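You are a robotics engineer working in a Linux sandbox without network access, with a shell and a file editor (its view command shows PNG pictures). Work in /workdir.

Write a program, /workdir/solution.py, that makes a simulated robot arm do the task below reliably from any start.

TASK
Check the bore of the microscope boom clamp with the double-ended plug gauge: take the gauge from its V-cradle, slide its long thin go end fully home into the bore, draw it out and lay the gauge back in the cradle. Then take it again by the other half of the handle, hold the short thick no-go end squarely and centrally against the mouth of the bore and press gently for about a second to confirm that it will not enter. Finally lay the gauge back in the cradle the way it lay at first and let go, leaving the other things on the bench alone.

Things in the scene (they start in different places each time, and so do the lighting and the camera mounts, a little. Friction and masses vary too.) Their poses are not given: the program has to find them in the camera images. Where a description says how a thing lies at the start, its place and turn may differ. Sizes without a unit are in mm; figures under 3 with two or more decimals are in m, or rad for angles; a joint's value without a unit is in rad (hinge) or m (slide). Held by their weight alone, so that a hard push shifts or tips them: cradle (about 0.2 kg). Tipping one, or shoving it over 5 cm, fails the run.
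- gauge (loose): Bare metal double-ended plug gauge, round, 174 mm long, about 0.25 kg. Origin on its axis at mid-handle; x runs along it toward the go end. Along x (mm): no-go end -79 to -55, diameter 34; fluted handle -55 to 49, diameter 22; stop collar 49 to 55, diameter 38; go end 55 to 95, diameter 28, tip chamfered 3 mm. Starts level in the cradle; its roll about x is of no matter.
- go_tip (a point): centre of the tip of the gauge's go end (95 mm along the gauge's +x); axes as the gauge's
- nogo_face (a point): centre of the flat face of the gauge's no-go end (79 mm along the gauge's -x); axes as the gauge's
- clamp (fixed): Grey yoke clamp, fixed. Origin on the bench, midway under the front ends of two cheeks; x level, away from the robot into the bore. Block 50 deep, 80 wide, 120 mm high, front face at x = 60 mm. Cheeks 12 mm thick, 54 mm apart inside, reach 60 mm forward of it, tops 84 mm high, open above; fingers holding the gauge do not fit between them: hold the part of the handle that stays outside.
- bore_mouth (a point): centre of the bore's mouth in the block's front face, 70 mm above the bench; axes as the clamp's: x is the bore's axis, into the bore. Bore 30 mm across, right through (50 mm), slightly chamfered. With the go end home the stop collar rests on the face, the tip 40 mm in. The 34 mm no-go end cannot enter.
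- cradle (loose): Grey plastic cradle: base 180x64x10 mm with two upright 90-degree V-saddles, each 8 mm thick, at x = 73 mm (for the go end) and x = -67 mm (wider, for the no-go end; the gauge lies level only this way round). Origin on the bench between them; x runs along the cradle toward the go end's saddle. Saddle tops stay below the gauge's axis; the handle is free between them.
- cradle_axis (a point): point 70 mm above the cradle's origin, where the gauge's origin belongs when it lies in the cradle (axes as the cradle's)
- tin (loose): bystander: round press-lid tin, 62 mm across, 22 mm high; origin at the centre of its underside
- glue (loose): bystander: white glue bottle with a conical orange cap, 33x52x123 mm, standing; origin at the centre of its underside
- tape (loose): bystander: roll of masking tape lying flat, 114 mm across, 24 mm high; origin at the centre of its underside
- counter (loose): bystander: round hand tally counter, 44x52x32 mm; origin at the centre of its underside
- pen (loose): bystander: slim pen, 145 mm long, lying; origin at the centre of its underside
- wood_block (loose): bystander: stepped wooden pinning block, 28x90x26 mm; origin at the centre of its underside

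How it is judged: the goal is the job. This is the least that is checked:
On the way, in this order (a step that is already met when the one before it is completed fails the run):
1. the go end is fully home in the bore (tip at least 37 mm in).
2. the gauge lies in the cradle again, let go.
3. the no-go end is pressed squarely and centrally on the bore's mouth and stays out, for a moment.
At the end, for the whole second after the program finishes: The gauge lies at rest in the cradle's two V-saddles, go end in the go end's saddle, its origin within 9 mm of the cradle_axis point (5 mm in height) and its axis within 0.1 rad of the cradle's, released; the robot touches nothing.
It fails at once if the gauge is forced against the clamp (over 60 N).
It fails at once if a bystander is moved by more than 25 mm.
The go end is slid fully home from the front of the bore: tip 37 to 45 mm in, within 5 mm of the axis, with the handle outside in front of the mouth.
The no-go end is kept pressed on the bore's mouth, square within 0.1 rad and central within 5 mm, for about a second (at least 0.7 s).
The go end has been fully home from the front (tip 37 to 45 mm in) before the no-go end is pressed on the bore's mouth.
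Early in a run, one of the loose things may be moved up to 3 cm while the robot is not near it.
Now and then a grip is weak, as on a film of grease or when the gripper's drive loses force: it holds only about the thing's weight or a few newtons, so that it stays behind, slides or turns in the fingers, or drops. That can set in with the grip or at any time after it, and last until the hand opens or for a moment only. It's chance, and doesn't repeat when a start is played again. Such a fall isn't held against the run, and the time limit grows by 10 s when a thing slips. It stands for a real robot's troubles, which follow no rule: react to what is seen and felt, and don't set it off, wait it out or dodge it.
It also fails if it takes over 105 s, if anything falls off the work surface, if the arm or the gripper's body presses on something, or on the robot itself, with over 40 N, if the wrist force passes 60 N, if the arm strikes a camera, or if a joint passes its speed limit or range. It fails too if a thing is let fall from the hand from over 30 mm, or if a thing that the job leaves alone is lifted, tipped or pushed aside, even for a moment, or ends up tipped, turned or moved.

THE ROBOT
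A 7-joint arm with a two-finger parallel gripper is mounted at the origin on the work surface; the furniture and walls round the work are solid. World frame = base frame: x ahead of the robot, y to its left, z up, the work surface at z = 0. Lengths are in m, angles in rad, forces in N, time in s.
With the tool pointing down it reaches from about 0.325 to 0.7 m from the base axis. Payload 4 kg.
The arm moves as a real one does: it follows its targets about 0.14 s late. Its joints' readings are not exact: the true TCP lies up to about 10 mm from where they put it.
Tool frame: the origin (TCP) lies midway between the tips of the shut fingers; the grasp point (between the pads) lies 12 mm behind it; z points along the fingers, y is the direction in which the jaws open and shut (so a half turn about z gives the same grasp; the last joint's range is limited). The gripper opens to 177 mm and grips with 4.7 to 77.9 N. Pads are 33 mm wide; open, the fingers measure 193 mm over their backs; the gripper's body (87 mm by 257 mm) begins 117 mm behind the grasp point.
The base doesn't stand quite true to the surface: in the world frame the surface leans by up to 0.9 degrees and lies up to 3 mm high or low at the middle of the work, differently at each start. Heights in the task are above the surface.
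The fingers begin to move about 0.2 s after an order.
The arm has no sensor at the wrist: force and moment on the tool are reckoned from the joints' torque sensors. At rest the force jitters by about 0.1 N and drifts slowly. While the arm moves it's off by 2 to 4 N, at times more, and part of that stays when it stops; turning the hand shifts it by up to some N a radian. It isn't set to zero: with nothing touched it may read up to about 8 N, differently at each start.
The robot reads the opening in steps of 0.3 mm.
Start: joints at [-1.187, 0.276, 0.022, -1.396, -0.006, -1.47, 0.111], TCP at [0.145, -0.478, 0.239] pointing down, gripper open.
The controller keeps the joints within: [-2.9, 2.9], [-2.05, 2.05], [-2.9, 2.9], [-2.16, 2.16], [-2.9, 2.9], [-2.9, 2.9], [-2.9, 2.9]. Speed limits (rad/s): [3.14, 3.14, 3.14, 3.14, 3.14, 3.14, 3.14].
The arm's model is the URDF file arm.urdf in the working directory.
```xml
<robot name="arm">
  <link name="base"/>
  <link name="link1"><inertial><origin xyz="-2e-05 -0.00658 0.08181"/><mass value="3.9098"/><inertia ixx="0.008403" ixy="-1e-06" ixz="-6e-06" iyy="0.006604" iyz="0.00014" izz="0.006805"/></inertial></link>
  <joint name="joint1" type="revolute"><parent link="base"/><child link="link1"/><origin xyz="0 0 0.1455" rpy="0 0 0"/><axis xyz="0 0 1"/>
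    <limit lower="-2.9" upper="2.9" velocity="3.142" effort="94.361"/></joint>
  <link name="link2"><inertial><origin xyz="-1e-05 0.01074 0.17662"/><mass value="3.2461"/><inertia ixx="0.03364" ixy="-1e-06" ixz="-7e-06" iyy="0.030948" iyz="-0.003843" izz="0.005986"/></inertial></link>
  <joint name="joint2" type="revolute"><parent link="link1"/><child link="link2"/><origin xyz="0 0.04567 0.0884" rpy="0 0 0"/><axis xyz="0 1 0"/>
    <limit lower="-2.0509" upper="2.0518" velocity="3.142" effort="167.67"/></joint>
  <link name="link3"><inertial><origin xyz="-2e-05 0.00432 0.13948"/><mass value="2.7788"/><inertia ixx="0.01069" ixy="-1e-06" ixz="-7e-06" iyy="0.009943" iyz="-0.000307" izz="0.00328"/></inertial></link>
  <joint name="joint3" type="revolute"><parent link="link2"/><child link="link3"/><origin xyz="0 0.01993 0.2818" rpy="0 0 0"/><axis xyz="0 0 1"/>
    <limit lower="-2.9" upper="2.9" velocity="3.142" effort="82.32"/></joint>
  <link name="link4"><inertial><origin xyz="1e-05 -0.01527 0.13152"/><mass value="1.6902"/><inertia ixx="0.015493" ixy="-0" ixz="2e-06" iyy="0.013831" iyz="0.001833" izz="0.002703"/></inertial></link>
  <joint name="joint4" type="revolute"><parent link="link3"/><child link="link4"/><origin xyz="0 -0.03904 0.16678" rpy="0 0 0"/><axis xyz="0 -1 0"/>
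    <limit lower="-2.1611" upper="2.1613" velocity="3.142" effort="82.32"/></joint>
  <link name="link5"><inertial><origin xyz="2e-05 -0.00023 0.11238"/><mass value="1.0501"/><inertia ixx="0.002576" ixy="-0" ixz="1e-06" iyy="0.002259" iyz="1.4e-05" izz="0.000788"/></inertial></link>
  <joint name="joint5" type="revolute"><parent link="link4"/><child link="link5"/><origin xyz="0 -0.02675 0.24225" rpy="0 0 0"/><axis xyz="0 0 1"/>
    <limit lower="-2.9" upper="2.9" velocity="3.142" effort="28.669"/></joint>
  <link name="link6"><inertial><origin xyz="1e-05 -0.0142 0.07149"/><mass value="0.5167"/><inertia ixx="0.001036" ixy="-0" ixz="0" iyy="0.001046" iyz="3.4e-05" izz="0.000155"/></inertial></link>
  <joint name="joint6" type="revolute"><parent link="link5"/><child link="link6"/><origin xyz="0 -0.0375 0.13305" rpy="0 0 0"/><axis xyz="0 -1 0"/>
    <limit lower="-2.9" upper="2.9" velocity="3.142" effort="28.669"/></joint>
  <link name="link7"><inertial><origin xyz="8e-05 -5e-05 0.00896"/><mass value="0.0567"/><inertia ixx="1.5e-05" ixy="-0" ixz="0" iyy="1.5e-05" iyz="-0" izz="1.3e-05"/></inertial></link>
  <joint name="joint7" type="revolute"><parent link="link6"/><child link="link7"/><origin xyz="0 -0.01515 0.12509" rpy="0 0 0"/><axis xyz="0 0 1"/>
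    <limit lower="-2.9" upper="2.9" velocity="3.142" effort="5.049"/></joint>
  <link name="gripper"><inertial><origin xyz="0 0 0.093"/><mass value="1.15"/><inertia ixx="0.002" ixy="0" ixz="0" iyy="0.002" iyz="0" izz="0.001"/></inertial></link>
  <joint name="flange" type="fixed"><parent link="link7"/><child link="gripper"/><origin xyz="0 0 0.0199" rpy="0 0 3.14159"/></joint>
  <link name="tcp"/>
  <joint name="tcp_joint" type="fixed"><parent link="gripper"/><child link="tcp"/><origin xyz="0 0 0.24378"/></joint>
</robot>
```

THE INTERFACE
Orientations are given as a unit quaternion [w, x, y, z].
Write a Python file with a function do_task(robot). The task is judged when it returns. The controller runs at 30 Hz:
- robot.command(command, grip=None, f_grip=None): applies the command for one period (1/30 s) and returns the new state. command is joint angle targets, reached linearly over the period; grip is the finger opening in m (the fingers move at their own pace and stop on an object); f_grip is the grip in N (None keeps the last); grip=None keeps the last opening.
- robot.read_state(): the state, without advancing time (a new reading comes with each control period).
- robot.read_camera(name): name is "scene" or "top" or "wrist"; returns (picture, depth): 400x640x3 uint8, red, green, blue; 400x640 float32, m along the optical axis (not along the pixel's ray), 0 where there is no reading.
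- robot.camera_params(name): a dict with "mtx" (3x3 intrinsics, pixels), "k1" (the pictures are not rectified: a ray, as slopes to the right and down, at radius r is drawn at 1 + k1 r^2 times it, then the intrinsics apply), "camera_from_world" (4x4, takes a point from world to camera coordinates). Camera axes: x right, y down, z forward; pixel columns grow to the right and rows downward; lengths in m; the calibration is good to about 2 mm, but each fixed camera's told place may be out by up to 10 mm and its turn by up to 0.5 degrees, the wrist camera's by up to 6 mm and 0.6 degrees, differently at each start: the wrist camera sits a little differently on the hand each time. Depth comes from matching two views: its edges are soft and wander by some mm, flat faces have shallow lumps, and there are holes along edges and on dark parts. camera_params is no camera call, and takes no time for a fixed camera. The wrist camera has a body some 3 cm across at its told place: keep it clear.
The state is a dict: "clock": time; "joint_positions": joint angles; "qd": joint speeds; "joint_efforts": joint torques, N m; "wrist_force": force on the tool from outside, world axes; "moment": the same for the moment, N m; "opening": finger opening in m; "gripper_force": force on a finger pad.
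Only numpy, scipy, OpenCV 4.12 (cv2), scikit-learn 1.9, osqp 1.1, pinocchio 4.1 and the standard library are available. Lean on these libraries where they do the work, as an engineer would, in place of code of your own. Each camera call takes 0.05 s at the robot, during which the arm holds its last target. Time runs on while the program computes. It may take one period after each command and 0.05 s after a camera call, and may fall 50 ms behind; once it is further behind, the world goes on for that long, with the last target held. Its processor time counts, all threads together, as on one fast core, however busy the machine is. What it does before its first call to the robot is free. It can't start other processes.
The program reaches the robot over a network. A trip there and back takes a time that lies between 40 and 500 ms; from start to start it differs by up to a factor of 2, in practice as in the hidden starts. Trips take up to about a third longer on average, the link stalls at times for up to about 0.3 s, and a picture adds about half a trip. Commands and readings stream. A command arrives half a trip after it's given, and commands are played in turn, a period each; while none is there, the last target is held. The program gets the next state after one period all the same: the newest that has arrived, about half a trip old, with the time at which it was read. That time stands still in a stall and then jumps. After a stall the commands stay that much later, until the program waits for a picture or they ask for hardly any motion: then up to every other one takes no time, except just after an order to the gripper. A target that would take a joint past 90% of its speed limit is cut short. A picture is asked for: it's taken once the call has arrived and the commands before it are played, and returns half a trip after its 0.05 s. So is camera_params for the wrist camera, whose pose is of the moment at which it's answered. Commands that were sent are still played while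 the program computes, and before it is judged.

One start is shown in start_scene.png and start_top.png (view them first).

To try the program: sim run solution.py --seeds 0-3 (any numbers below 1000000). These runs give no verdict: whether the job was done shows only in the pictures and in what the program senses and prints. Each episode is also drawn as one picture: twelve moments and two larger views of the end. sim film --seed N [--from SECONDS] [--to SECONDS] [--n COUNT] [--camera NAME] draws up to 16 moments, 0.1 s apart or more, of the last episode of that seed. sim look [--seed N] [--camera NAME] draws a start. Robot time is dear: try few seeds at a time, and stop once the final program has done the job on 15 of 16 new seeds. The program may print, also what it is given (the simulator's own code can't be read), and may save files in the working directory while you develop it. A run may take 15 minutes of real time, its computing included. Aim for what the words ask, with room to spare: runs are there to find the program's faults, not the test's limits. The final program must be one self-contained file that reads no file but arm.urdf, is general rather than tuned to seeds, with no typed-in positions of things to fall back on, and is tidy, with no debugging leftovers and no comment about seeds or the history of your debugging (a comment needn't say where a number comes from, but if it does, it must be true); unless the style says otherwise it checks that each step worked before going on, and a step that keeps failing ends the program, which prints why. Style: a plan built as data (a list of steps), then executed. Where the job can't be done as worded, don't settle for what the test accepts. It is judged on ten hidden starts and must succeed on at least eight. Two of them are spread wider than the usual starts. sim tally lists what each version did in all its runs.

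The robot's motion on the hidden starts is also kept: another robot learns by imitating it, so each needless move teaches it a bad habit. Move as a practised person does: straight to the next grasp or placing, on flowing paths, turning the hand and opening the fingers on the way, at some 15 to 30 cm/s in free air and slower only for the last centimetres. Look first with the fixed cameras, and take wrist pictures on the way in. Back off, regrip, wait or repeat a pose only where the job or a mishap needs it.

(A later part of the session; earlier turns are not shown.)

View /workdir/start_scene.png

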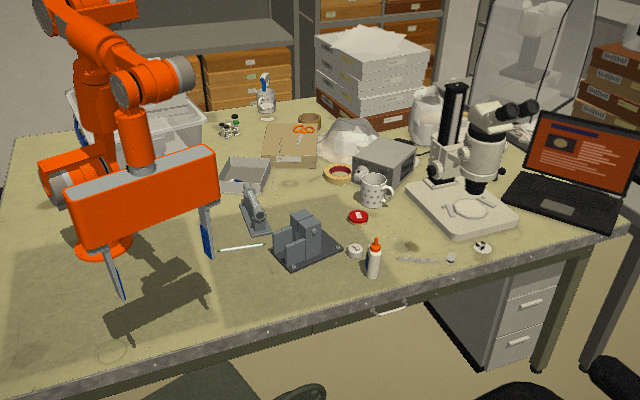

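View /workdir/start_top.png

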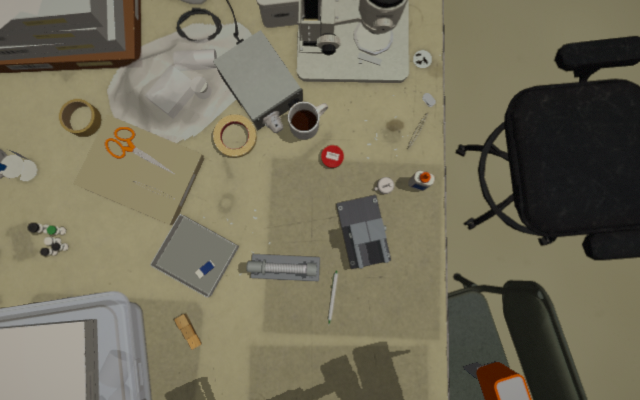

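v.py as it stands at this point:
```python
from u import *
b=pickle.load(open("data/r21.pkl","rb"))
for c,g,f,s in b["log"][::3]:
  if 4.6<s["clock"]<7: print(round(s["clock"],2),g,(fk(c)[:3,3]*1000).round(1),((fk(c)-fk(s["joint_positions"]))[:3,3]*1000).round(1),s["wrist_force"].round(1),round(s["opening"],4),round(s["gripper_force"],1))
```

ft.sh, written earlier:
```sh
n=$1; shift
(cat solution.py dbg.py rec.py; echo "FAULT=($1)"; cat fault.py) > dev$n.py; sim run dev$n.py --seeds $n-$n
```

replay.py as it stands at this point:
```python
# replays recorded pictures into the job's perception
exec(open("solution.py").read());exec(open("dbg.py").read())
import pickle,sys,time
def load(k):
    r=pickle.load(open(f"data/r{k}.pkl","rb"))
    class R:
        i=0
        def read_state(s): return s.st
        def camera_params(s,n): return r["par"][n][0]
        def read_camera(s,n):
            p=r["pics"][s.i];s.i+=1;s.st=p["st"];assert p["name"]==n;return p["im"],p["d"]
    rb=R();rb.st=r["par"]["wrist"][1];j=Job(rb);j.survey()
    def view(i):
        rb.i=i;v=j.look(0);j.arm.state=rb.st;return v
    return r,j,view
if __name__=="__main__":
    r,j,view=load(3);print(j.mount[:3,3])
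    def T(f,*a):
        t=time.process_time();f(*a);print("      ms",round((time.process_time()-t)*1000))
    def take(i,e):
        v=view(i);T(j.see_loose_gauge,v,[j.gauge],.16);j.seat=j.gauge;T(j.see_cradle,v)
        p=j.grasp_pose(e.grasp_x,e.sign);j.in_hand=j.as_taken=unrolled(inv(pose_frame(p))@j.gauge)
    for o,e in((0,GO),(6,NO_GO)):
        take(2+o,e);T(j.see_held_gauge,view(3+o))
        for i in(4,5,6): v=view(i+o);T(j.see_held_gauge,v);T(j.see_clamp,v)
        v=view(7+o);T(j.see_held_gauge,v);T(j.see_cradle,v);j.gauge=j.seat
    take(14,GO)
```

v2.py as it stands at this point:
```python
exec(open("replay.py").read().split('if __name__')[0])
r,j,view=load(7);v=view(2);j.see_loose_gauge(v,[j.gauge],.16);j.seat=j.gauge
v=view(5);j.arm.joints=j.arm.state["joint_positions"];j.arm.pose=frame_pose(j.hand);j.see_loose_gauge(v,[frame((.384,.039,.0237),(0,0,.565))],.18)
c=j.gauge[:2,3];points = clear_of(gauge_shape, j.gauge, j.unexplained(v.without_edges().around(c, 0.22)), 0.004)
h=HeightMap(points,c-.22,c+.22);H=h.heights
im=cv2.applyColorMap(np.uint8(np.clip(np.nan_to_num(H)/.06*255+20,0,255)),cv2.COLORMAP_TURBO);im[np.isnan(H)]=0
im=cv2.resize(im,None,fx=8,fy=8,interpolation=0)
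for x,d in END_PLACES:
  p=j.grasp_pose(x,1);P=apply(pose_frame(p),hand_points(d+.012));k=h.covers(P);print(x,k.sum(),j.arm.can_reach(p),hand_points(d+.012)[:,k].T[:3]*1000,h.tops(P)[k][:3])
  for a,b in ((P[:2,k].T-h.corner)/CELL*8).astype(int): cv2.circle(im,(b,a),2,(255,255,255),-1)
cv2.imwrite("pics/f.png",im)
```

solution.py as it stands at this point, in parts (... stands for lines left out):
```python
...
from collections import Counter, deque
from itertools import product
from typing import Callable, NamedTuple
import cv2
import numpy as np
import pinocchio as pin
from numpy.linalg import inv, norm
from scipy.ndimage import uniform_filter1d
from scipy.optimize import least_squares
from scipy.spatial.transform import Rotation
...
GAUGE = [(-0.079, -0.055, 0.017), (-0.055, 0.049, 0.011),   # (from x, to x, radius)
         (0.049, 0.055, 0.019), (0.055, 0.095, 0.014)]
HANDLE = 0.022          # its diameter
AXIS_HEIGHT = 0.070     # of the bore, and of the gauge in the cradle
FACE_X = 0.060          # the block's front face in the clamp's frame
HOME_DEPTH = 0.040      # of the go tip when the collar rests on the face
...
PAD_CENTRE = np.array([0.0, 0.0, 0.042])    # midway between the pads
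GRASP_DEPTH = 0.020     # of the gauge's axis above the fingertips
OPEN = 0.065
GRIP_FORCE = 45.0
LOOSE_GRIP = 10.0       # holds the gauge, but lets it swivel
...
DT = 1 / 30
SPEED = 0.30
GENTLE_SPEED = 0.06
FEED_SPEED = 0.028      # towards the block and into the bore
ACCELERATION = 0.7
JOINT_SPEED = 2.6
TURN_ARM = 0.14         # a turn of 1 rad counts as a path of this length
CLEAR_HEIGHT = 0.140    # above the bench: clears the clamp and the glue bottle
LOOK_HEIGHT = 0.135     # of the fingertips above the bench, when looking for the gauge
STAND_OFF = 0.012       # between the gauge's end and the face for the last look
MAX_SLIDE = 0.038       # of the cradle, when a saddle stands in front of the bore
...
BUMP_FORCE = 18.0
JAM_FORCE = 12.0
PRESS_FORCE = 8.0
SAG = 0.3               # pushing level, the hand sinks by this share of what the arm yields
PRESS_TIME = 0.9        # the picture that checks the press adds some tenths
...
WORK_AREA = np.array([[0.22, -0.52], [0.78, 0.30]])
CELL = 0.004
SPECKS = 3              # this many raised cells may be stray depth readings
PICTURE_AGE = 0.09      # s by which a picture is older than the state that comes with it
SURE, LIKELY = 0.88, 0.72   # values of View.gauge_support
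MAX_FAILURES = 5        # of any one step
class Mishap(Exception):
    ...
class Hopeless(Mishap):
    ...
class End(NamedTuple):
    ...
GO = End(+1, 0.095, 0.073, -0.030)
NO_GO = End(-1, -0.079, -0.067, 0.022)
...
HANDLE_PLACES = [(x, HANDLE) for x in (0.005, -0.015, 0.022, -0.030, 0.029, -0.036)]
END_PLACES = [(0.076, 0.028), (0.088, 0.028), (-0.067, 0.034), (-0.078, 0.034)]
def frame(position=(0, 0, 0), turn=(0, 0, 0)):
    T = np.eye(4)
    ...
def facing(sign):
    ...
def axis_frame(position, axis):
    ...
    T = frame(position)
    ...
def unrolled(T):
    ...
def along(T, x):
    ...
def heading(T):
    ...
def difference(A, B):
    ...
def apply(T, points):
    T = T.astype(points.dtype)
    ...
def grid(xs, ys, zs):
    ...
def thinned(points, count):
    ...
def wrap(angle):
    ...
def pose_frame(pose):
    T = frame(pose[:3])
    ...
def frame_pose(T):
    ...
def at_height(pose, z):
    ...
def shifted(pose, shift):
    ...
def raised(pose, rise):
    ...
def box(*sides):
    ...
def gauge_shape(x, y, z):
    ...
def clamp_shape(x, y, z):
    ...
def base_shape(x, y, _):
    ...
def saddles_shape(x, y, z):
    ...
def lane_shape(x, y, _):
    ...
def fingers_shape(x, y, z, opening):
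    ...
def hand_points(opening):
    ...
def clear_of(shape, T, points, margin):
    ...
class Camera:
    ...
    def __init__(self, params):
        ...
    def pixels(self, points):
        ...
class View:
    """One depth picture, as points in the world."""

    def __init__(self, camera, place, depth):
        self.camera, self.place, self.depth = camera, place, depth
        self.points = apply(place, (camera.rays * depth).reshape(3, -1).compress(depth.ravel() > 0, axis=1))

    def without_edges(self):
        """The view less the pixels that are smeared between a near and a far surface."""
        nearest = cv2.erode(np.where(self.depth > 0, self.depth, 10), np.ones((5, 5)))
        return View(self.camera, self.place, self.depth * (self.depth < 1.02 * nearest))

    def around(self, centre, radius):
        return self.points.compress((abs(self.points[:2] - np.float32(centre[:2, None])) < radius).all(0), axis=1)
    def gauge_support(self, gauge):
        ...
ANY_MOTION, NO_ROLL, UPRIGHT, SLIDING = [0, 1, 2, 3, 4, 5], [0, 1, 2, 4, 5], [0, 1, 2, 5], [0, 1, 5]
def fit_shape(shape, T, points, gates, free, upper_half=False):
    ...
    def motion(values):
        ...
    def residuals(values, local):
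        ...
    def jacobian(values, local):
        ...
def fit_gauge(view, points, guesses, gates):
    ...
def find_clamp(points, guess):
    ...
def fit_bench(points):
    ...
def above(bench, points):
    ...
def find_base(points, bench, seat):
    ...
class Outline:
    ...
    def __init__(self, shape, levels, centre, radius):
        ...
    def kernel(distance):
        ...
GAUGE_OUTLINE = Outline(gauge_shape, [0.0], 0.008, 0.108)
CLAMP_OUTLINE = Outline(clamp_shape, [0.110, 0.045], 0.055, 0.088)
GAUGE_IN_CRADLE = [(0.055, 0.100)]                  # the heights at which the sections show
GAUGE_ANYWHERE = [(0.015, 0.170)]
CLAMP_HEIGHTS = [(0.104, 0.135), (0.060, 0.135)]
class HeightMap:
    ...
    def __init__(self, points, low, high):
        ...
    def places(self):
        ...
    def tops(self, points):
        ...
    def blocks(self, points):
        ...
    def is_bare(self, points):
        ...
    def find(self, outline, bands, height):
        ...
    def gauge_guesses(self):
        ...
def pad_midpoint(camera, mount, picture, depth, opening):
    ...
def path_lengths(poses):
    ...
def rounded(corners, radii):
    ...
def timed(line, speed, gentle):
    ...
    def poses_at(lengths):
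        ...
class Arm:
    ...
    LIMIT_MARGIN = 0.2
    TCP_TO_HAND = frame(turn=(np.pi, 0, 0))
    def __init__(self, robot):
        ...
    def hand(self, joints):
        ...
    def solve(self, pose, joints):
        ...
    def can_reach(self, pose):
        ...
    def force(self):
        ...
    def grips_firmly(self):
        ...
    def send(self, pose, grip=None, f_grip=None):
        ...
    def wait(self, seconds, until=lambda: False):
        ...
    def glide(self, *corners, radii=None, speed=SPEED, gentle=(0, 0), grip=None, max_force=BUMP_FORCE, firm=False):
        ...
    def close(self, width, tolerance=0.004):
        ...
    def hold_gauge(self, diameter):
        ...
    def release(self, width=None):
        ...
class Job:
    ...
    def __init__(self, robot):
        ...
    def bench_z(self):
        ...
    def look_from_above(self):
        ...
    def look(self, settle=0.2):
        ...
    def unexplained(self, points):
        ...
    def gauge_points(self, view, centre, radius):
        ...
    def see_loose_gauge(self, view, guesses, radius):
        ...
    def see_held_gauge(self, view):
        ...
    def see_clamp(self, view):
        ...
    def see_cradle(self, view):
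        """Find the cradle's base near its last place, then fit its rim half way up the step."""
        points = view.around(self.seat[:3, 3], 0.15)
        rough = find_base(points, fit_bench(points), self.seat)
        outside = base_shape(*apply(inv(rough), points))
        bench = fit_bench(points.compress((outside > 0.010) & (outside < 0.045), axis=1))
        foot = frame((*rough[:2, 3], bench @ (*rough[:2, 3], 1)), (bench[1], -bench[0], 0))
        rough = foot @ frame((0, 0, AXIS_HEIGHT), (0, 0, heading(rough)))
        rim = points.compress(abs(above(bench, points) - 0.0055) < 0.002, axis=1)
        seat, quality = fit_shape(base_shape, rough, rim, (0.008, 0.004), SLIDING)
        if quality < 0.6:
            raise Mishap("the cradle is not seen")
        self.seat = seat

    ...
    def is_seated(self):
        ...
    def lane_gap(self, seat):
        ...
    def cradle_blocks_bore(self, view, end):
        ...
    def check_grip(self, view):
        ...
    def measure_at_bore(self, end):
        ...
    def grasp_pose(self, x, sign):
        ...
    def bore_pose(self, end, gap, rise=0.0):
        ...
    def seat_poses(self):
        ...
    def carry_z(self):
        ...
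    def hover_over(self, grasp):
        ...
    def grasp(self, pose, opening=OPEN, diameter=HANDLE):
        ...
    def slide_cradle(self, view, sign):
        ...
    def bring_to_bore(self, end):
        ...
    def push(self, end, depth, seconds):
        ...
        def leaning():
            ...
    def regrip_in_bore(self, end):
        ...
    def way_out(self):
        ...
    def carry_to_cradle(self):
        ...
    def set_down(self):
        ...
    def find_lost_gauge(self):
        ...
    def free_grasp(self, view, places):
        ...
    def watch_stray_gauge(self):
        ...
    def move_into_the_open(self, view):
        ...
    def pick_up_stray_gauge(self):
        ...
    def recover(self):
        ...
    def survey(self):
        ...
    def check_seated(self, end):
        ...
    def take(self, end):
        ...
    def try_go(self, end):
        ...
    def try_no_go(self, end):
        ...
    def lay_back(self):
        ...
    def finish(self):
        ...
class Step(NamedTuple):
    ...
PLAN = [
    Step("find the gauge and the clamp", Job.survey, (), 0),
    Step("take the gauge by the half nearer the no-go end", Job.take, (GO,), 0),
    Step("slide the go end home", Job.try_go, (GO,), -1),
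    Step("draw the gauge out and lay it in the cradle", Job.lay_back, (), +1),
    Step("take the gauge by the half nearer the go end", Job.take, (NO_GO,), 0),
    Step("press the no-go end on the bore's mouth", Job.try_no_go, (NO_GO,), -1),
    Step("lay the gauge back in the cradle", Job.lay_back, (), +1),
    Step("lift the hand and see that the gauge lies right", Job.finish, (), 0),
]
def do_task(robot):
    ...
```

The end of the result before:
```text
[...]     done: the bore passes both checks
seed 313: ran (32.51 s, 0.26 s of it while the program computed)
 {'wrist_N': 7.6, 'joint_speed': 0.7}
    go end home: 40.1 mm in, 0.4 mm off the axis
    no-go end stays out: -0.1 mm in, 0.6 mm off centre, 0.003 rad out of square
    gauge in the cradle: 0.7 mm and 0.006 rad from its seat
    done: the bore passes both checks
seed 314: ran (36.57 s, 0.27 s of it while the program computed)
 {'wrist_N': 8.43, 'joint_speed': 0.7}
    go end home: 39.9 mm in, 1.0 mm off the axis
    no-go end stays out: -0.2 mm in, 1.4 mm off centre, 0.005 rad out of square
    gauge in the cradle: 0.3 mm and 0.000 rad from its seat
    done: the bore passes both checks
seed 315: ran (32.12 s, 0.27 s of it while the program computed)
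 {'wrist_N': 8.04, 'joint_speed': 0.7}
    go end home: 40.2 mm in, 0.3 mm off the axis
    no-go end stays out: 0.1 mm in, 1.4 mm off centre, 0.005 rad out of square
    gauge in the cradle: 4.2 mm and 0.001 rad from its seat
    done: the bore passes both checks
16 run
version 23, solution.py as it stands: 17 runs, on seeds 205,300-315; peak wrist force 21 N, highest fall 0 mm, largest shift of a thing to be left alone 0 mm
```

```bash
cd /workdir; sim film --seed 309 --from 19.6 --to 22.9 --n 12 --camera wrist; (cat solution.py dbg.py; echo "_VERB=True"; cat rec.py) > dev.py; sim run dev.py --seeds 305-305 | grep -v "see_clamp\|held"; sim run dev.py --seeds 312-312 | grep -v "see_clamp\|held"
```

View /workdir/pics/part_3_309.png

```text
picture: /workdir/pics/part_3_309.png
seed 305: ran (34.62 s, 0.33 s of it while the program computed)
  peaks (forces smoothed over 0.04 s; joint_speed as a share of its limit): {'wrist_N': 7.74, 'joint_speed': 0.71}
  printed:
      4.0 see_loose_gauge [ 613.4 -229.2   62.8   96.9   -0.2    0. ] sc=0.84 sc=0.79 sup=1.00
      4.0 see_cradle [ 613.2 -228.5   62.8   97.1   -0.    -0.1] rel [-0.7 -0.1  0.1 -0.2 -0.1  0.1] q=0.96
    go end home: 39.9 mm in, 0.7 mm off the axis
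      16.8 see_cradle [ 610.9 -228.9   62.6   96.5   -0.     0. ] rel [ 0.2 -2.8 46.1  0.6  0.4 -0. ] q=0.96
      20.8 see_loose_gauge [ 612.3 -229.5   63.5   96.2   -0.4    0. ] sup=0.98
      20.8 see_cradle [ 612.3 -227.9   63.5   96.3   -0.4    0. ] rel [-1.6  0.2  0.  -0.1  0.  -0. ] q=0.93
    no-go end stays out: -0.4 mm in, 1.4 mm off centre, 0.007 rad out of square
      30.5 see_cradle [ 610.5 -228.5   63.2   96.5   -0.4    0. ] rel [ 1.5 -2.8 46.4 -0.2 -0.2 -0. ] q=0.91
      32.9 see_loose_gauge [ 611.  -228.4   63.7   96.4   -0.4    0. ] sup=0.96
      32.9 see_cradle [ 611.  -227.5   63.7   96.6   -0.4    0. ] rel [-0.9  0.1  0.  -0.2  0.  -0. ] q=0.95
    gauge in the cradle: 0.9 mm and 0.003 rad from its seat
    done: the bore passes both checks
    saved 22
seed 305 drawn, picture: /workdir/pics/film_85_305.png
1 run
seed 312: ran (34.5 s, 0.38 s of it while the program computed)
  peaks (forces smoothed over 0.04 s; joint_speed as a share of its limit): {'wrist_N': 7.75, 'joint_speed': 0.71}
  printed:
      3.9 see_loose_gauge [ 582.2 -202.3   71.8   88.4    0.7    0. ] sc=0.95 sc=0.84 sup=1.00
      3.9 see_cradle [ 582.1 -201.9   71.8   88.4    0.9    0.1] rel [-0.5 -0.  -0.  -0.  -0.1 -0.1] q=0.96
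    go end home: 40.0 mm in, 0.1 mm off the axis
      16.5 see_cradle [ 581.3 -202.2   71.8   88.3    0.8    0.1] rel [ 0.5 -1.5 45.7  0.2  0.4 -0.1] q=0.97
      20.5 see_loose_gauge [ 581.4 -200.    72.4   88.1    1.5   -0. ] sup=0.96
      20.5 see_cradle [ 581.5 -199.3   72.4   88.2    1.5    0.5] rel [-0.7  0.2 -0.  -0.1 -0.1 -0.5] q=0.96
    no-go end stays out: -0.1 mm in, 1.2 mm off centre, 0.005 rad out of square
      30.4 see_cradle [ 580.  -198.5   72.    88.5    1.5    0.5] rel [-1.4 -1.5 46.1 -0.3 -0.2 -0.5] q=0.92
      32.8 see_loose_gauge [ 579.7 -200.    72.6   88.5    1.5    0. ] sup=0.98
      32.8 see_cradle [ 580.2 -199.6   72.6   88.4    1.5    0.5] rel [-0.4  0.4 -0.   0.1 -0.  -0.5] q=0.96
    gauge in the cradle: 0.6 mm and 0.002 rad from its seat
    done: the bore passes both checks
    saved 23
seed 312 drawn, picture: /workdir/pics/film_86_312.png
1 run
```

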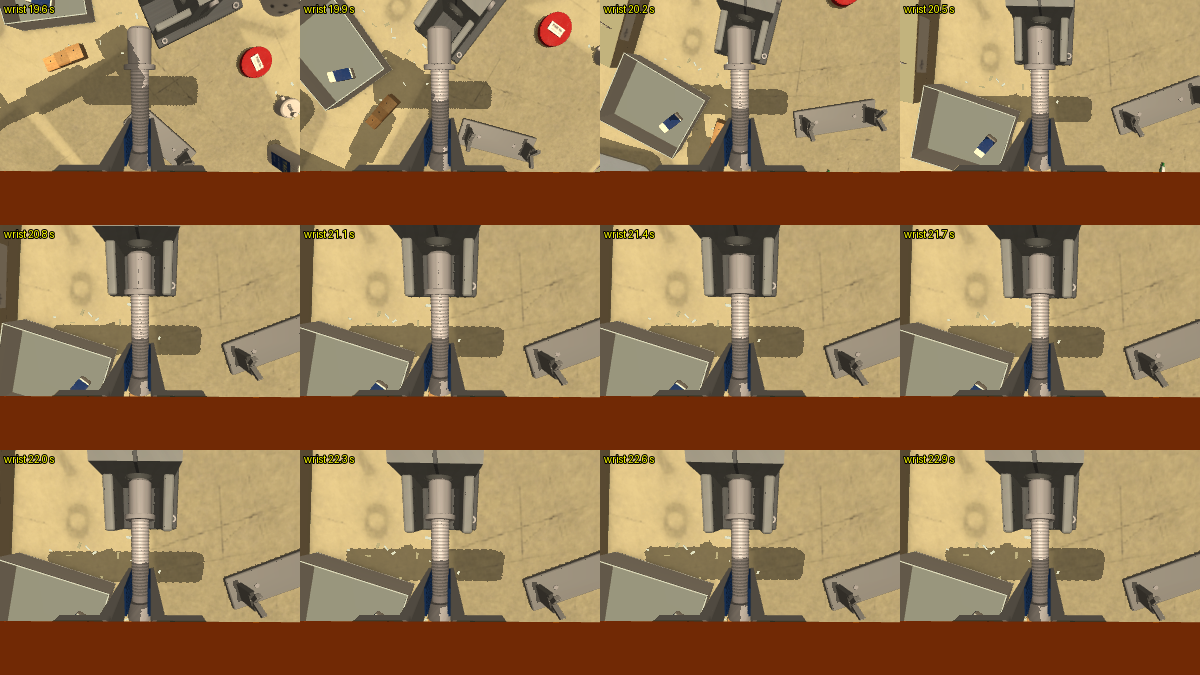

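```bash
cd /workdir; cat > v.py <<'E'
exec(open("replay.py").read().split('if __name__')[0])
_VERB=False
rng=np.random.default_rng(2);t=np.full((1300,1900,3),255,np.uint8)
for n,k in enumerate((22,23,12,18,13,4,5,14)):
    r,j,view=load(k);v=view(8);j.see_loose_gauge(v,[j.gauge],.16);j.seat=j.gauge;j.see_cradle(v);S=j.seat
    for i in(7,12):
        v=view(i);e=[]
        for _ in range(30):
            j.seat=S@frame(rng.uniform(-1,1,3)*[.003,.003,.001],(0,0,rng.uniform(-.01,.01)));j.see_cradle(v);e.append((inv(S)@j.seat)[0,3]*1000)
        print(k,i,np.percentile(e,[0,10,50,90,100]))
    P=v.around(S[:3,3],.15);b=fit_bench(P);h=above(b,P);L=apply(inv(S),P)*1000
    ox,oy=480+950*(n%2),160+325*(n//2)
    for m,c in[(abs(h-.01)<.002,(200,200,200)),(abs(h)<.002,(200,255,200)),(abs(h-.0055)<.002,(0,0,0))]:
        m=m&(abs(L[1])<40)&(abs(L[0])<112)
        for x,y in L[:2,m].T: cv2.circle(t,(int(ox+x*4),int(oy-y*4)),1,c,-1)
    cv2.rectangle(t,(ox-348,oy-128),(ox+372,oy+128),(0,0,255))
cv2.imwrite("pics/f.png",t)
E
python v.py
```

View /workdir/pics/f.png

```text
22 7 [-0.88 -0.87 -0.86 -0.76 -0.75]
22 12 [-4.45 -4.43 -0.38 -0.3  -0.25]
23 7 [-2.9  -2.89 -2.86 -2.81 -2.77]
23 12 [0.69 0.71 0.74 0.75 0.78]
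12 7 [-4.28 -4.23 -4.22 -4.19 -4.14]
12 12 [-0.21 -0.19 -0.16 -0.12 -0.08]
18 7 [-2.54 -2.54 -2.52 -2.51 -2.49]
18 12 [1.79 1.8  1.81 1.84 1.85]
13 7 [-3.95 -3.94 -3.94 -3.92 -3.89]
13 12 [0.56 0.64 0.73 0.87 0.87]
4 7 [-4.28 -4.28 -4.26 -4.25 -4.24]
4 12 [0.33 0.33 0.39 0.41 0.43]
5 7 [-3.56 -3.55 -3.43 -3.38 -3.38]
5 12 [-0.05  0.01  0.02  0.07  0.08]
14 7 [-5.2  -5.19 -5.14 -5.12 -5.11]
14 12 [-5.99 -5.88 -2.89  0.38  0.41]
```

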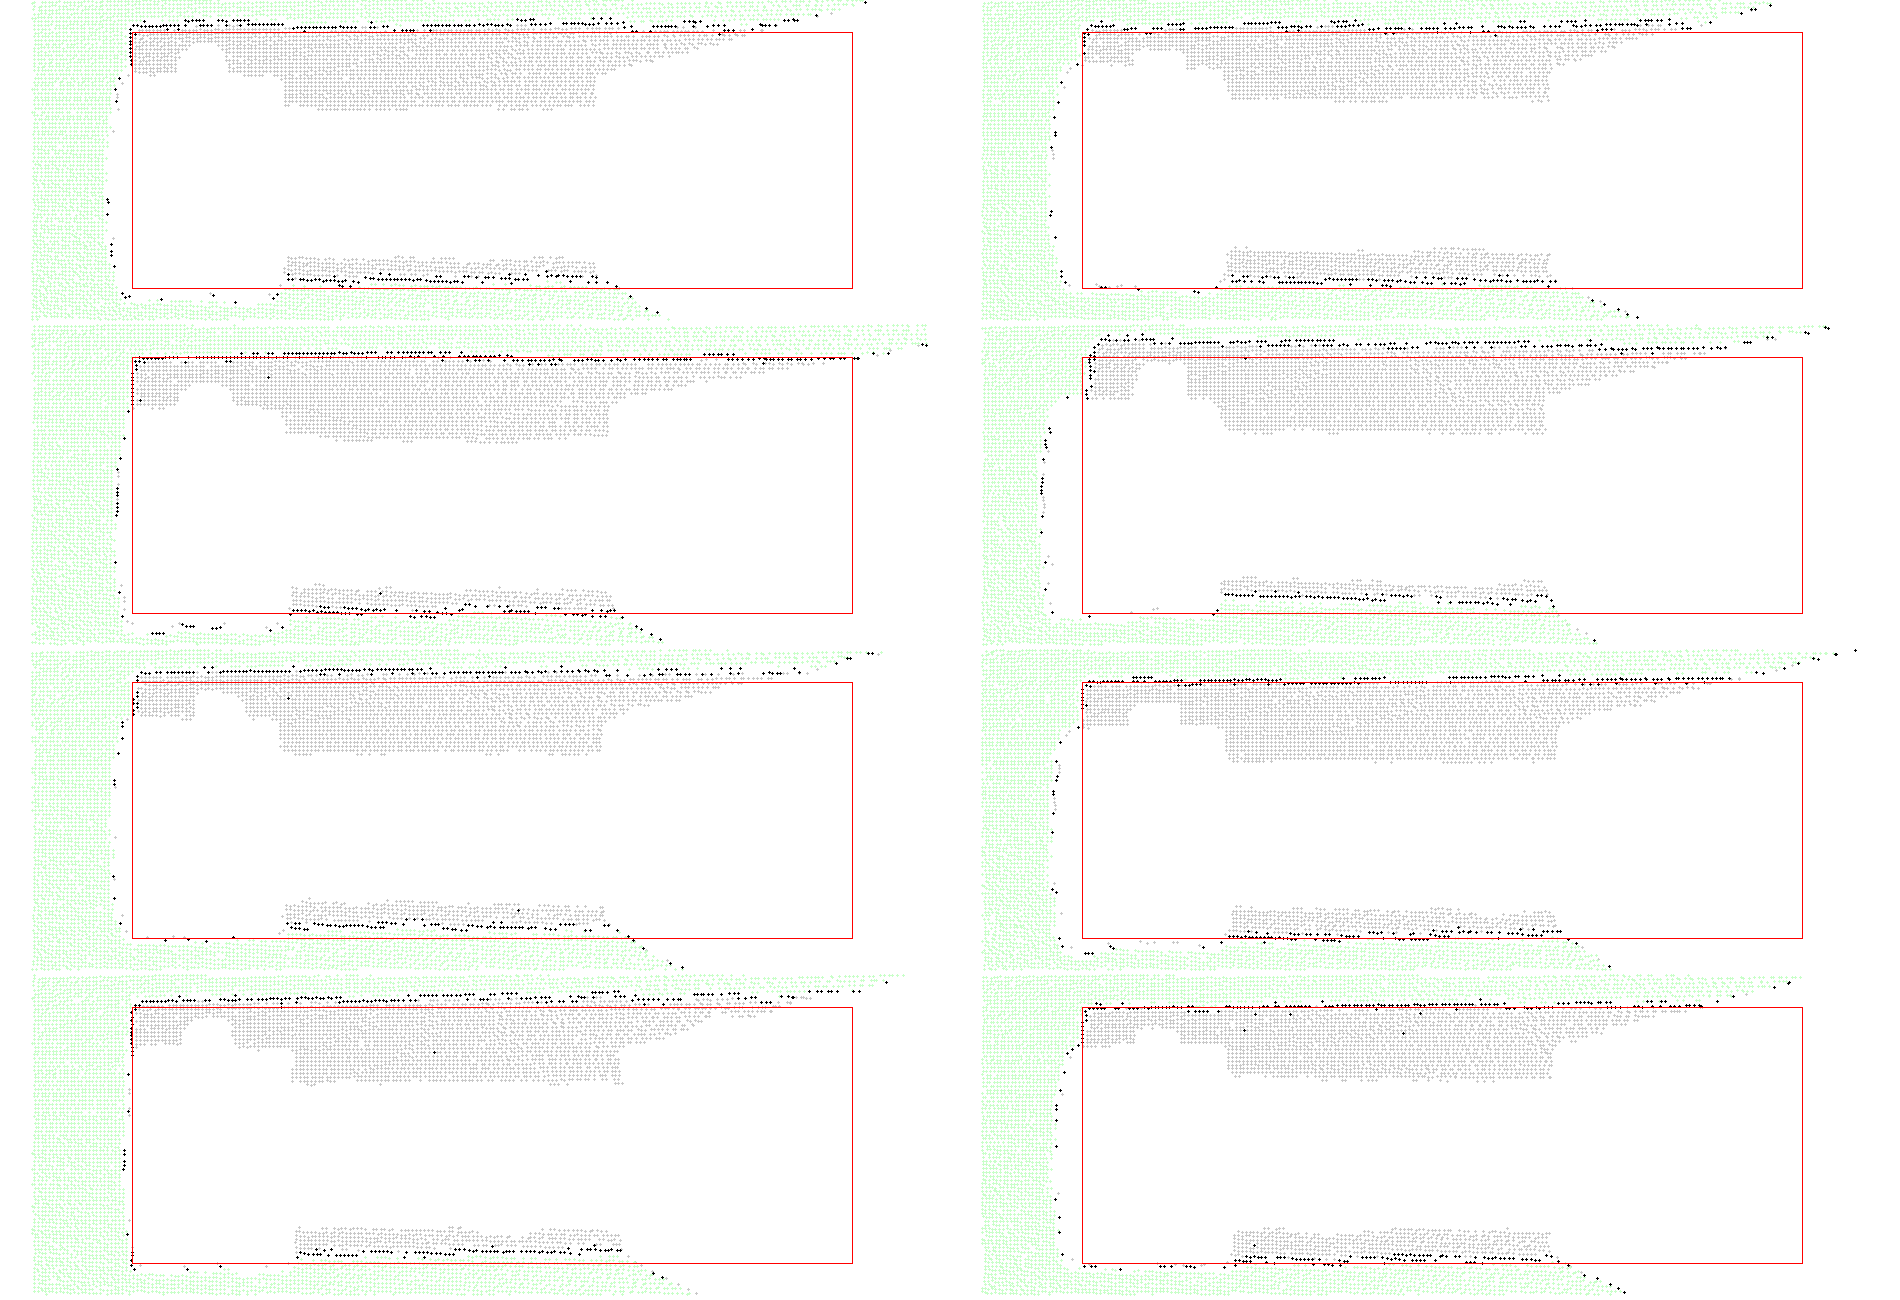

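```bash
cd /workdir; python - <<'E'
s=open("solution.py").read()
def rep(a,b,n=1):
    global s
    assert s.count(a)==n,a
    s=s.replace(a,b)
rep('''    def without_edges(self):
        """The view less the pixels that are smeared between a near and a far surface."""''','''    def without_edges(self, jump=0.02):
        """The view less the pixels that are smeared behind a surface nearer by more than this share."""''')
rep("1.02 * nearest","(1 + jump) * nearest")
rep("points = view.around(self.seat[:3, 3], 0.15)","points = view.without_edges(jump=0.06).around(self.seat[:3, 3], 0.15)")
open("solution.py","w").write(s)
E
sed -i 's/\[.003,.003,.001\],(0,0,rng.uniform(-.01,.01))/[.003,.003,.001]*(1+9*(_%2)*np.array([1,1,0])),(0,0,rng.uniform(-.2,.2)*(_%2))/; s/for i in(7,12)/for i in(2,7,12,13)/' v.py; python v.py
```

```text
22 2 [-1.56 -1.54 -1.53 -1.5  -1.47]
22 7 [-1.53 -1.51 -1.5  -1.48 -1.47]
22 12 [-0.82 -0.8  -0.79 -0.74 -0.71]
22 13 [-0.02 -0.02 -0.    0.01  0.11]
23 2 [-2.62 -2.62 -2.6  -2.59 -2.58]
23 7 [-2.94 -2.94 -2.92 -2.86 -2.85]
23 12 [0.86 0.87 0.88 0.91 0.92]
23 13 [-0.39 -0.37 -0.33 -0.32 -0.32]
12 2 [-5.36 -5.3  -5.28 -5.26 -5.26]
12 7 [-4.34 -4.29 -4.27 -4.25 -4.18]
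12 12 [0.18 0.19 0.21 0.31 0.33]
12 13 [-0.14 -0.12 -0.11 -0.08 -0.06]
18 2 [-3.15 -3.13 -3.09 -3.08 -3.07]
18 7 [-3.03 -3.02 -3.   -2.99 -2.98]
18 12 [1.7  1.71 1.73 1.74 1.74]
18 13 [1.18 1.19 1.2  1.23 1.23]
13 2 [-4.52 -4.51 -4.5  -4.48 -4.42]
13 7 [-3.99 -3.98 -3.97 -3.96 -3.95]
13 12 [1.18 1.27 1.29 1.32 1.41]
13 13 [1.17 1.19 1.24 1.26 1.26]
4 2 [-4.38 -4.32 -4.29 -4.28 -4.21]
4 7 [-4.32 -4.31 -4.29 -4.28 -4.27]
4 12 [0.47 0.48 0.49 0.5  0.51]
4 13 [0.55 0.61 0.64 0.64 0.65]
5 2 [-3.78 -3.77 -3.75 -3.74 -3.73]
5 7 [-3.78 -3.7  -3.58 -3.57 -3.56]
5 12 [0.32 0.33 0.35 0.36 0.37]
5 13 [-0.78 -0.76 -0.74 -0.73 -0.72]
14 2 [-5.8  -5.8  -5.78 -5.77 -5.73]
14 7 [-4.92 -4.91 -4.85 -4.83 -4.83]
14 12 [1.02 1.03 1.05 1.06 1.08]
14 13 [0.43 0.44 0.5  0.51 0.52]
```

```bash
cd /workdir; sim run solution.py --seeds 400-415 | grep -v "printed" | sed 's/  peaks (.*limit)://' | grep -v "drawn.*_4\(0.\|1[0-4]\).png"; sim tally | tail -1; awk 'length>120' solution.py; grep -n -i "seed\|debug" solution.py
```

```text
seed 400: ran (39.02 s, 0.26 s of it while the program computed)
 {'wrist_N': 7.71, 'joint_speed': 0.7}
    6.2 s, take the gauge by the half nearer the no-go end: the gauge has slipped in the fingers (7 mm, 0.19 rad)
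    go end home: 39.8 mm in, 0.4 mm off the axis
    no-go end stays out: -0.5 mm in, 1.0 mm off centre, 0.006 rad out of square
    gauge in the cradle: 0.5 mm and 0.002 rad from its seat
    done: the bore passes both checks
seed 401: ran (34.45 s, 0.32 s of it while the program computed)
 {'wrist_N': 7.0, 'joint_speed': 0.71}
    go end home: 40.0 mm in, 0.5 mm off the axis
    no-go end stays out: -0.5 mm in, 1.6 mm off centre, 0.008 rad out of square
    gauge in the cradle: 0.3 mm and 0.004 rad from its seat
    done: the bore passes both checks
seed 402: ran (33.9 s, 0.26 s of it while the program computed)
 {'wrist_N': 7.12, 'joint_speed': 0.7}
    go end home: 40.1 mm in, 0.7 mm off the axis
    no-go end stays out: 0.1 mm in, 0.8 mm off centre, 0.005 rad out of square
    gauge in the cradle: 1.2 mm and 0.004 rad from its seat
    done: the bore passes both checks
seed 403: ran (42.8 s, 0.25 s of it while the program computed)
 {'wrist_N': 7.79, 'joint_speed': 0.71}
    7.5 s, slide the go end home: the grip has lost its force
    go end home: 40.5 mm in, 0.4 mm off the axis
    no-go end stays out: -0.0 mm in, 0.8 mm off centre, 0.005 rad out of square
    gauge in the cradle: 1.6 mm and 0.003 rad from its seat
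    done: the bore passes both checks
seed 404: ran (35.39 s, 0.27 s of it while the program computed)
 {'wrist_N': 7.08, 'joint_speed': 0.7}
    go end home: 39.9 mm in, 1.0 mm off the axis
    no-go end stays out: -0.2 mm in, 1.7 mm off centre, 0.006 rad out of square
    gauge in the cradle: 2.1 mm and 0.001 rad from its seat
    done: the bore passes both checks
seed 405: ran (37.24 s, 0.25 s of it while the program computed)
 {'wrist_N': 8.92, 'joint_speed': 0.7}
    go end home: 40.0 mm in, 1.3 mm off the axis
    no-go end stays out: -0.4 mm in, 1.4 mm off centre, 0.005 rad out of square
    gauge in the cradle: 0.5 mm and 0.003 rad from its seat
    done: the bore passes both checks
seed 406: ran (33.7 s, 0.27 s of it while the program computed)
 {'wrist_N': 8.16, 'joint_speed': 0.71}
    go end home: 40.2 mm in, 0.4 mm off the axis
    no-go end stays out: -0.0 mm in, 1.1 mm off centre, 0.006 rad out of square
    gauge in the cradle: 0.5 mm and 0.004 rad from its seat
    done: the bore passes both checks
seed 407: ran (38.48 s, 0.69 s of it while the program computed)
 {'wrist_N': 15.4, 'joint_speed': 0.7}
    go end home: 40.4 mm in, 0.9 mm off the axis
    22.2 s, take the gauge by the half nearer the go end: the gauge is not seen in the fingers
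    22.9 s, recovering: the gauge has left the fingers
    no-go end stays out: -0.0 mm in, 0.8 mm off centre, 0.003 rad out of square
    gauge in the cradle: 0.4 mm and 0.002 rad from its seat
    done: the bore passes both checks
seed 408: ran (31.55 s, 0.35 s of it while the program computed)
 {'wrist_N': 7.65, 'joint_speed': 0.71}
    go end home: 40.0 mm in, 0.3 mm off the axis
    no-go end stays out: 0.3 mm in, 0.5 mm off centre, 0.005 rad out of square
    gauge in the cradle: 1.6 mm and 0.002 rad from its seat
    done: the bore passes both checks
seed 409: ran (33.29 s, 0.25 s of it while the program computed)
 {'wrist_N': 8.25, 'joint_speed': 0.7}
    go end home: 39.8 mm in, 1.0 mm off the axis
    no-go end stays out: -0.0 mm in, 1.0 mm off centre, 0.007 rad out of square
    gauge in the cradle: 0.9 mm and 0.000 rad from its seat
    done: the bore passes both checks
seed 410: ran (33.71 s, 0.33 s of it while the program computed)
 {'wrist_N': 7.49, 'joint_speed': 0.71}
    go end home: 39.7 mm in, 0.6 mm off the axis
    no-go end stays out: 0.3 mm in, 2.0 mm off centre, 0.007 rad out of square
    gauge in the cradle: 0.6 mm and 0.002 rad from its seat
    done: the bore passes both checks
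seed 411: ran (34.27 s, 0.27 s of it while the program computed)
 {'wrist_N': 7.37, 'joint_speed': 0.7}
    go end home: 39.8 mm in, 1.0 mm off the axis
    no-go end stays out: 0.0 mm in, 1.1 mm off centre, 0.008 rad out of square
    gauge in the cradle: 0.8 mm and 0.001 rad from its seat
    done: the bore passes both checks
seed 412: ran (35.59 s, 0.37 s of it while the program computed)
 {'wrist_N': 7.36, 'joint_speed': 0.72}
    the cradle stands in front of the bore: sliding it 10 mm
    go end home: 39.9 mm in, 0.4 mm off the axis
    no-go end stays out: -0.6 mm in, 1.0 mm off centre, 0.007 rad out of square
    gauge in the cradle: 1.6 mm and 0.002 rad from its seat
    done: the bore passes both checks
seed 413: ran (34.56 s, 0.27 s of it while the program computed)
 {'wrist_N': 7.82, 'joint_speed': 0.71}
    go end home: 39.9 mm in, 0.8 mm off the axis
    no-go end stays out: -0.3 mm in, 2.8 mm off centre, 0.010 rad out of square
    gauge in the cradle: 1.1 mm and 0.003 rad from its seat
    done: the bore passes both checks
seed 414: ran (34.15 s, 0.26 s of it while the program computed)
 {'wrist_N': 6.91, 'joint_speed': 0.7}
    go end home: 40.4 mm in, 0.2 mm off the axis
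    no-go end stays out: 0.2 mm in, 0.8 mm off centre, 0.003 rad out of square
    gauge in the cradle: 0.6 mm and 0.005 rad from its seat
    done: the bore passes both checks
seed 415: ran (34.47 s, 0.27 s of it while the program computed)
 {'wrist_N': 7.67, 'joint_speed': 0.7}
    go end home: 40.1 mm in, 0.8 mm off the axis
    no-go end stays out: -0.4 mm in, 1.5 mm off centre, 0.006 rad out of square
    gauge in the cradle: 1.3 mm and 0.001 rad from its seat
    done: the bore passes both checks
seed 415 drawn, picture: /workdir/pics/film_102_415.png
16 run
version 25, solution.py as it stands: 16 runs, on seeds 400-415; peak wrist force 15 N, highest fall 0 mm, largest shift of a thing to be left alone 0 mm
```

View /workdir/pics/film_102_415.png

```bash
cd /workdir; mkdir -p dev_files; mv core.py dbg.py dev*.py e1.py fault.py force.py ft.sh grab.py p1.py p2.py rec.py replay.py sp.py u.py v.py v2.py v19.py w.py data dev_files/; rm -rf __pycache__; ls; sim tally | tail -9
```

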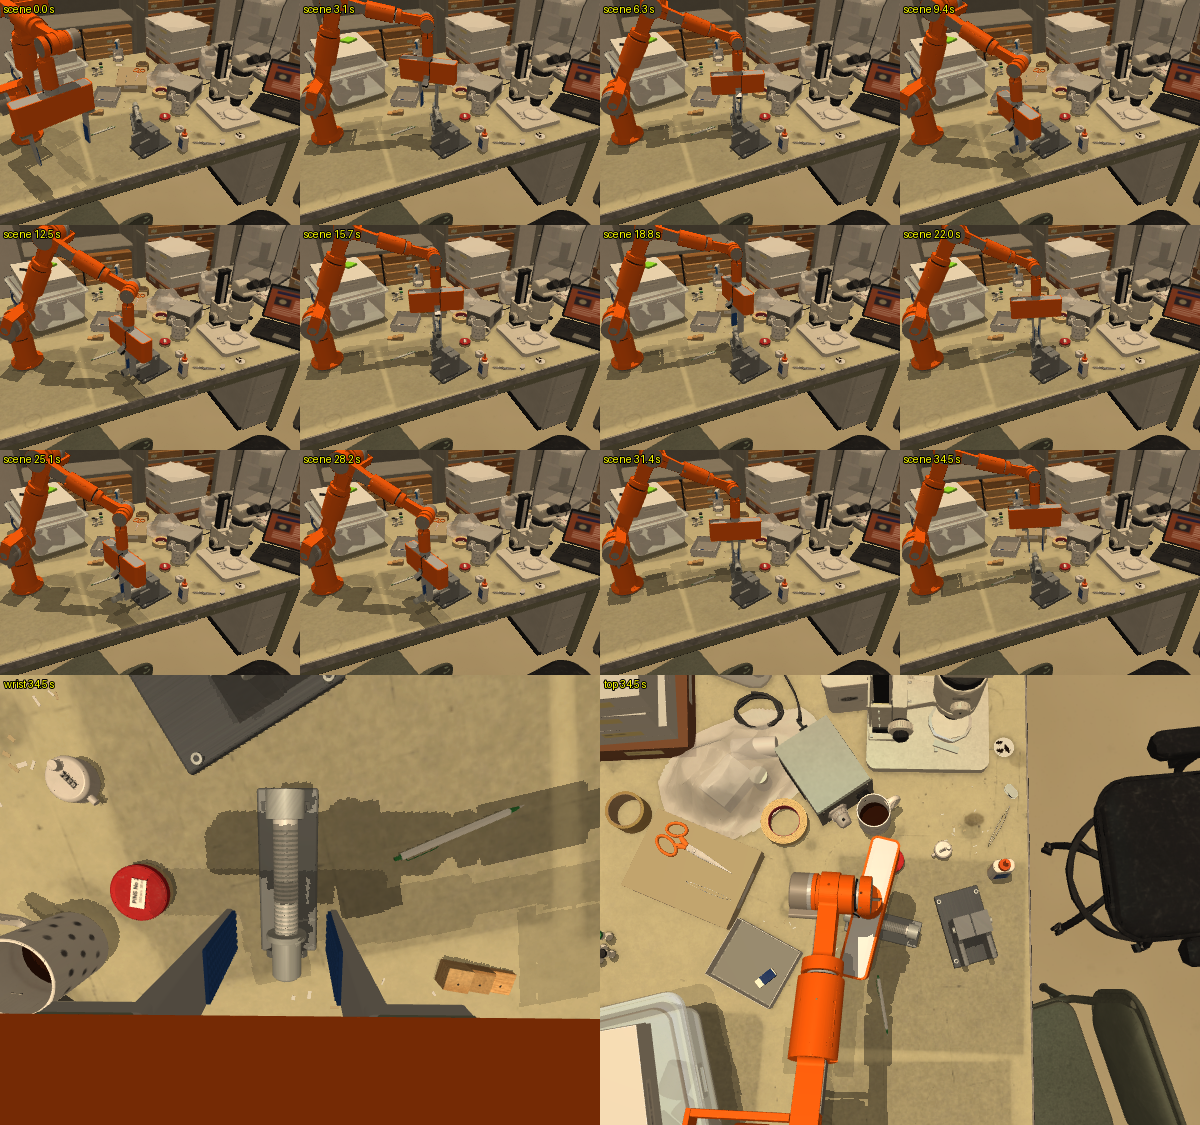

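```text
arm.urdf
dev_files
pics
solution.py
start_scene.png
start_top.png
version 17, solution.py: 16 runs, on seeds 100-115; peak wrist force 11 N, highest fall 0 mm, largest shift of a thing to be left alone 0 mm
version 18, dev.py: 1 runs, on seeds 113; peak wrist force 7 N, highest fall 0 mm, largest shift of a thing to be left alone 0 mm
version 19, solution.py: 17 runs, on seeds 113,200-215; peak wrist force 19 N, highest fall 0 mm, largest shift of a thing to be left alone 0 mm
version 20, dev.py: 1 runs, on seeds 205; peak wrist force 4 N, highest fall 0 mm, largest shift of a thing to be left alone 0 mm
version 21, dev.py: 1 runs, on seeds 205; peak wrist force 1 N, highest fall 0 mm, largest shift of a thing to be left alone 0 mm
version 22, dev.py: 1 runs, on seeds 205; peak wrist force 13 N, highest fall 0 mm, largest shift of a thing to be left alone 0 mm
version 23, solution.py: 17 runs, on seeds 205,300-315; peak wrist force 21 N, highest fall 0 mm, largest shift of a thing to be left alone 0 mm
version 24, dev.py: 2 runs, on seeds 305,312; peak wrist force 8 N, highest fall 0 mm, largest shift of a thing to be left alone 0 mm
version 25, solution.py as it stands: 16 runs, on seeds 400-415; peak wrist force 15 N, highest fall 0 mm, largest shift of a thing to be left alone 0 mm
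```

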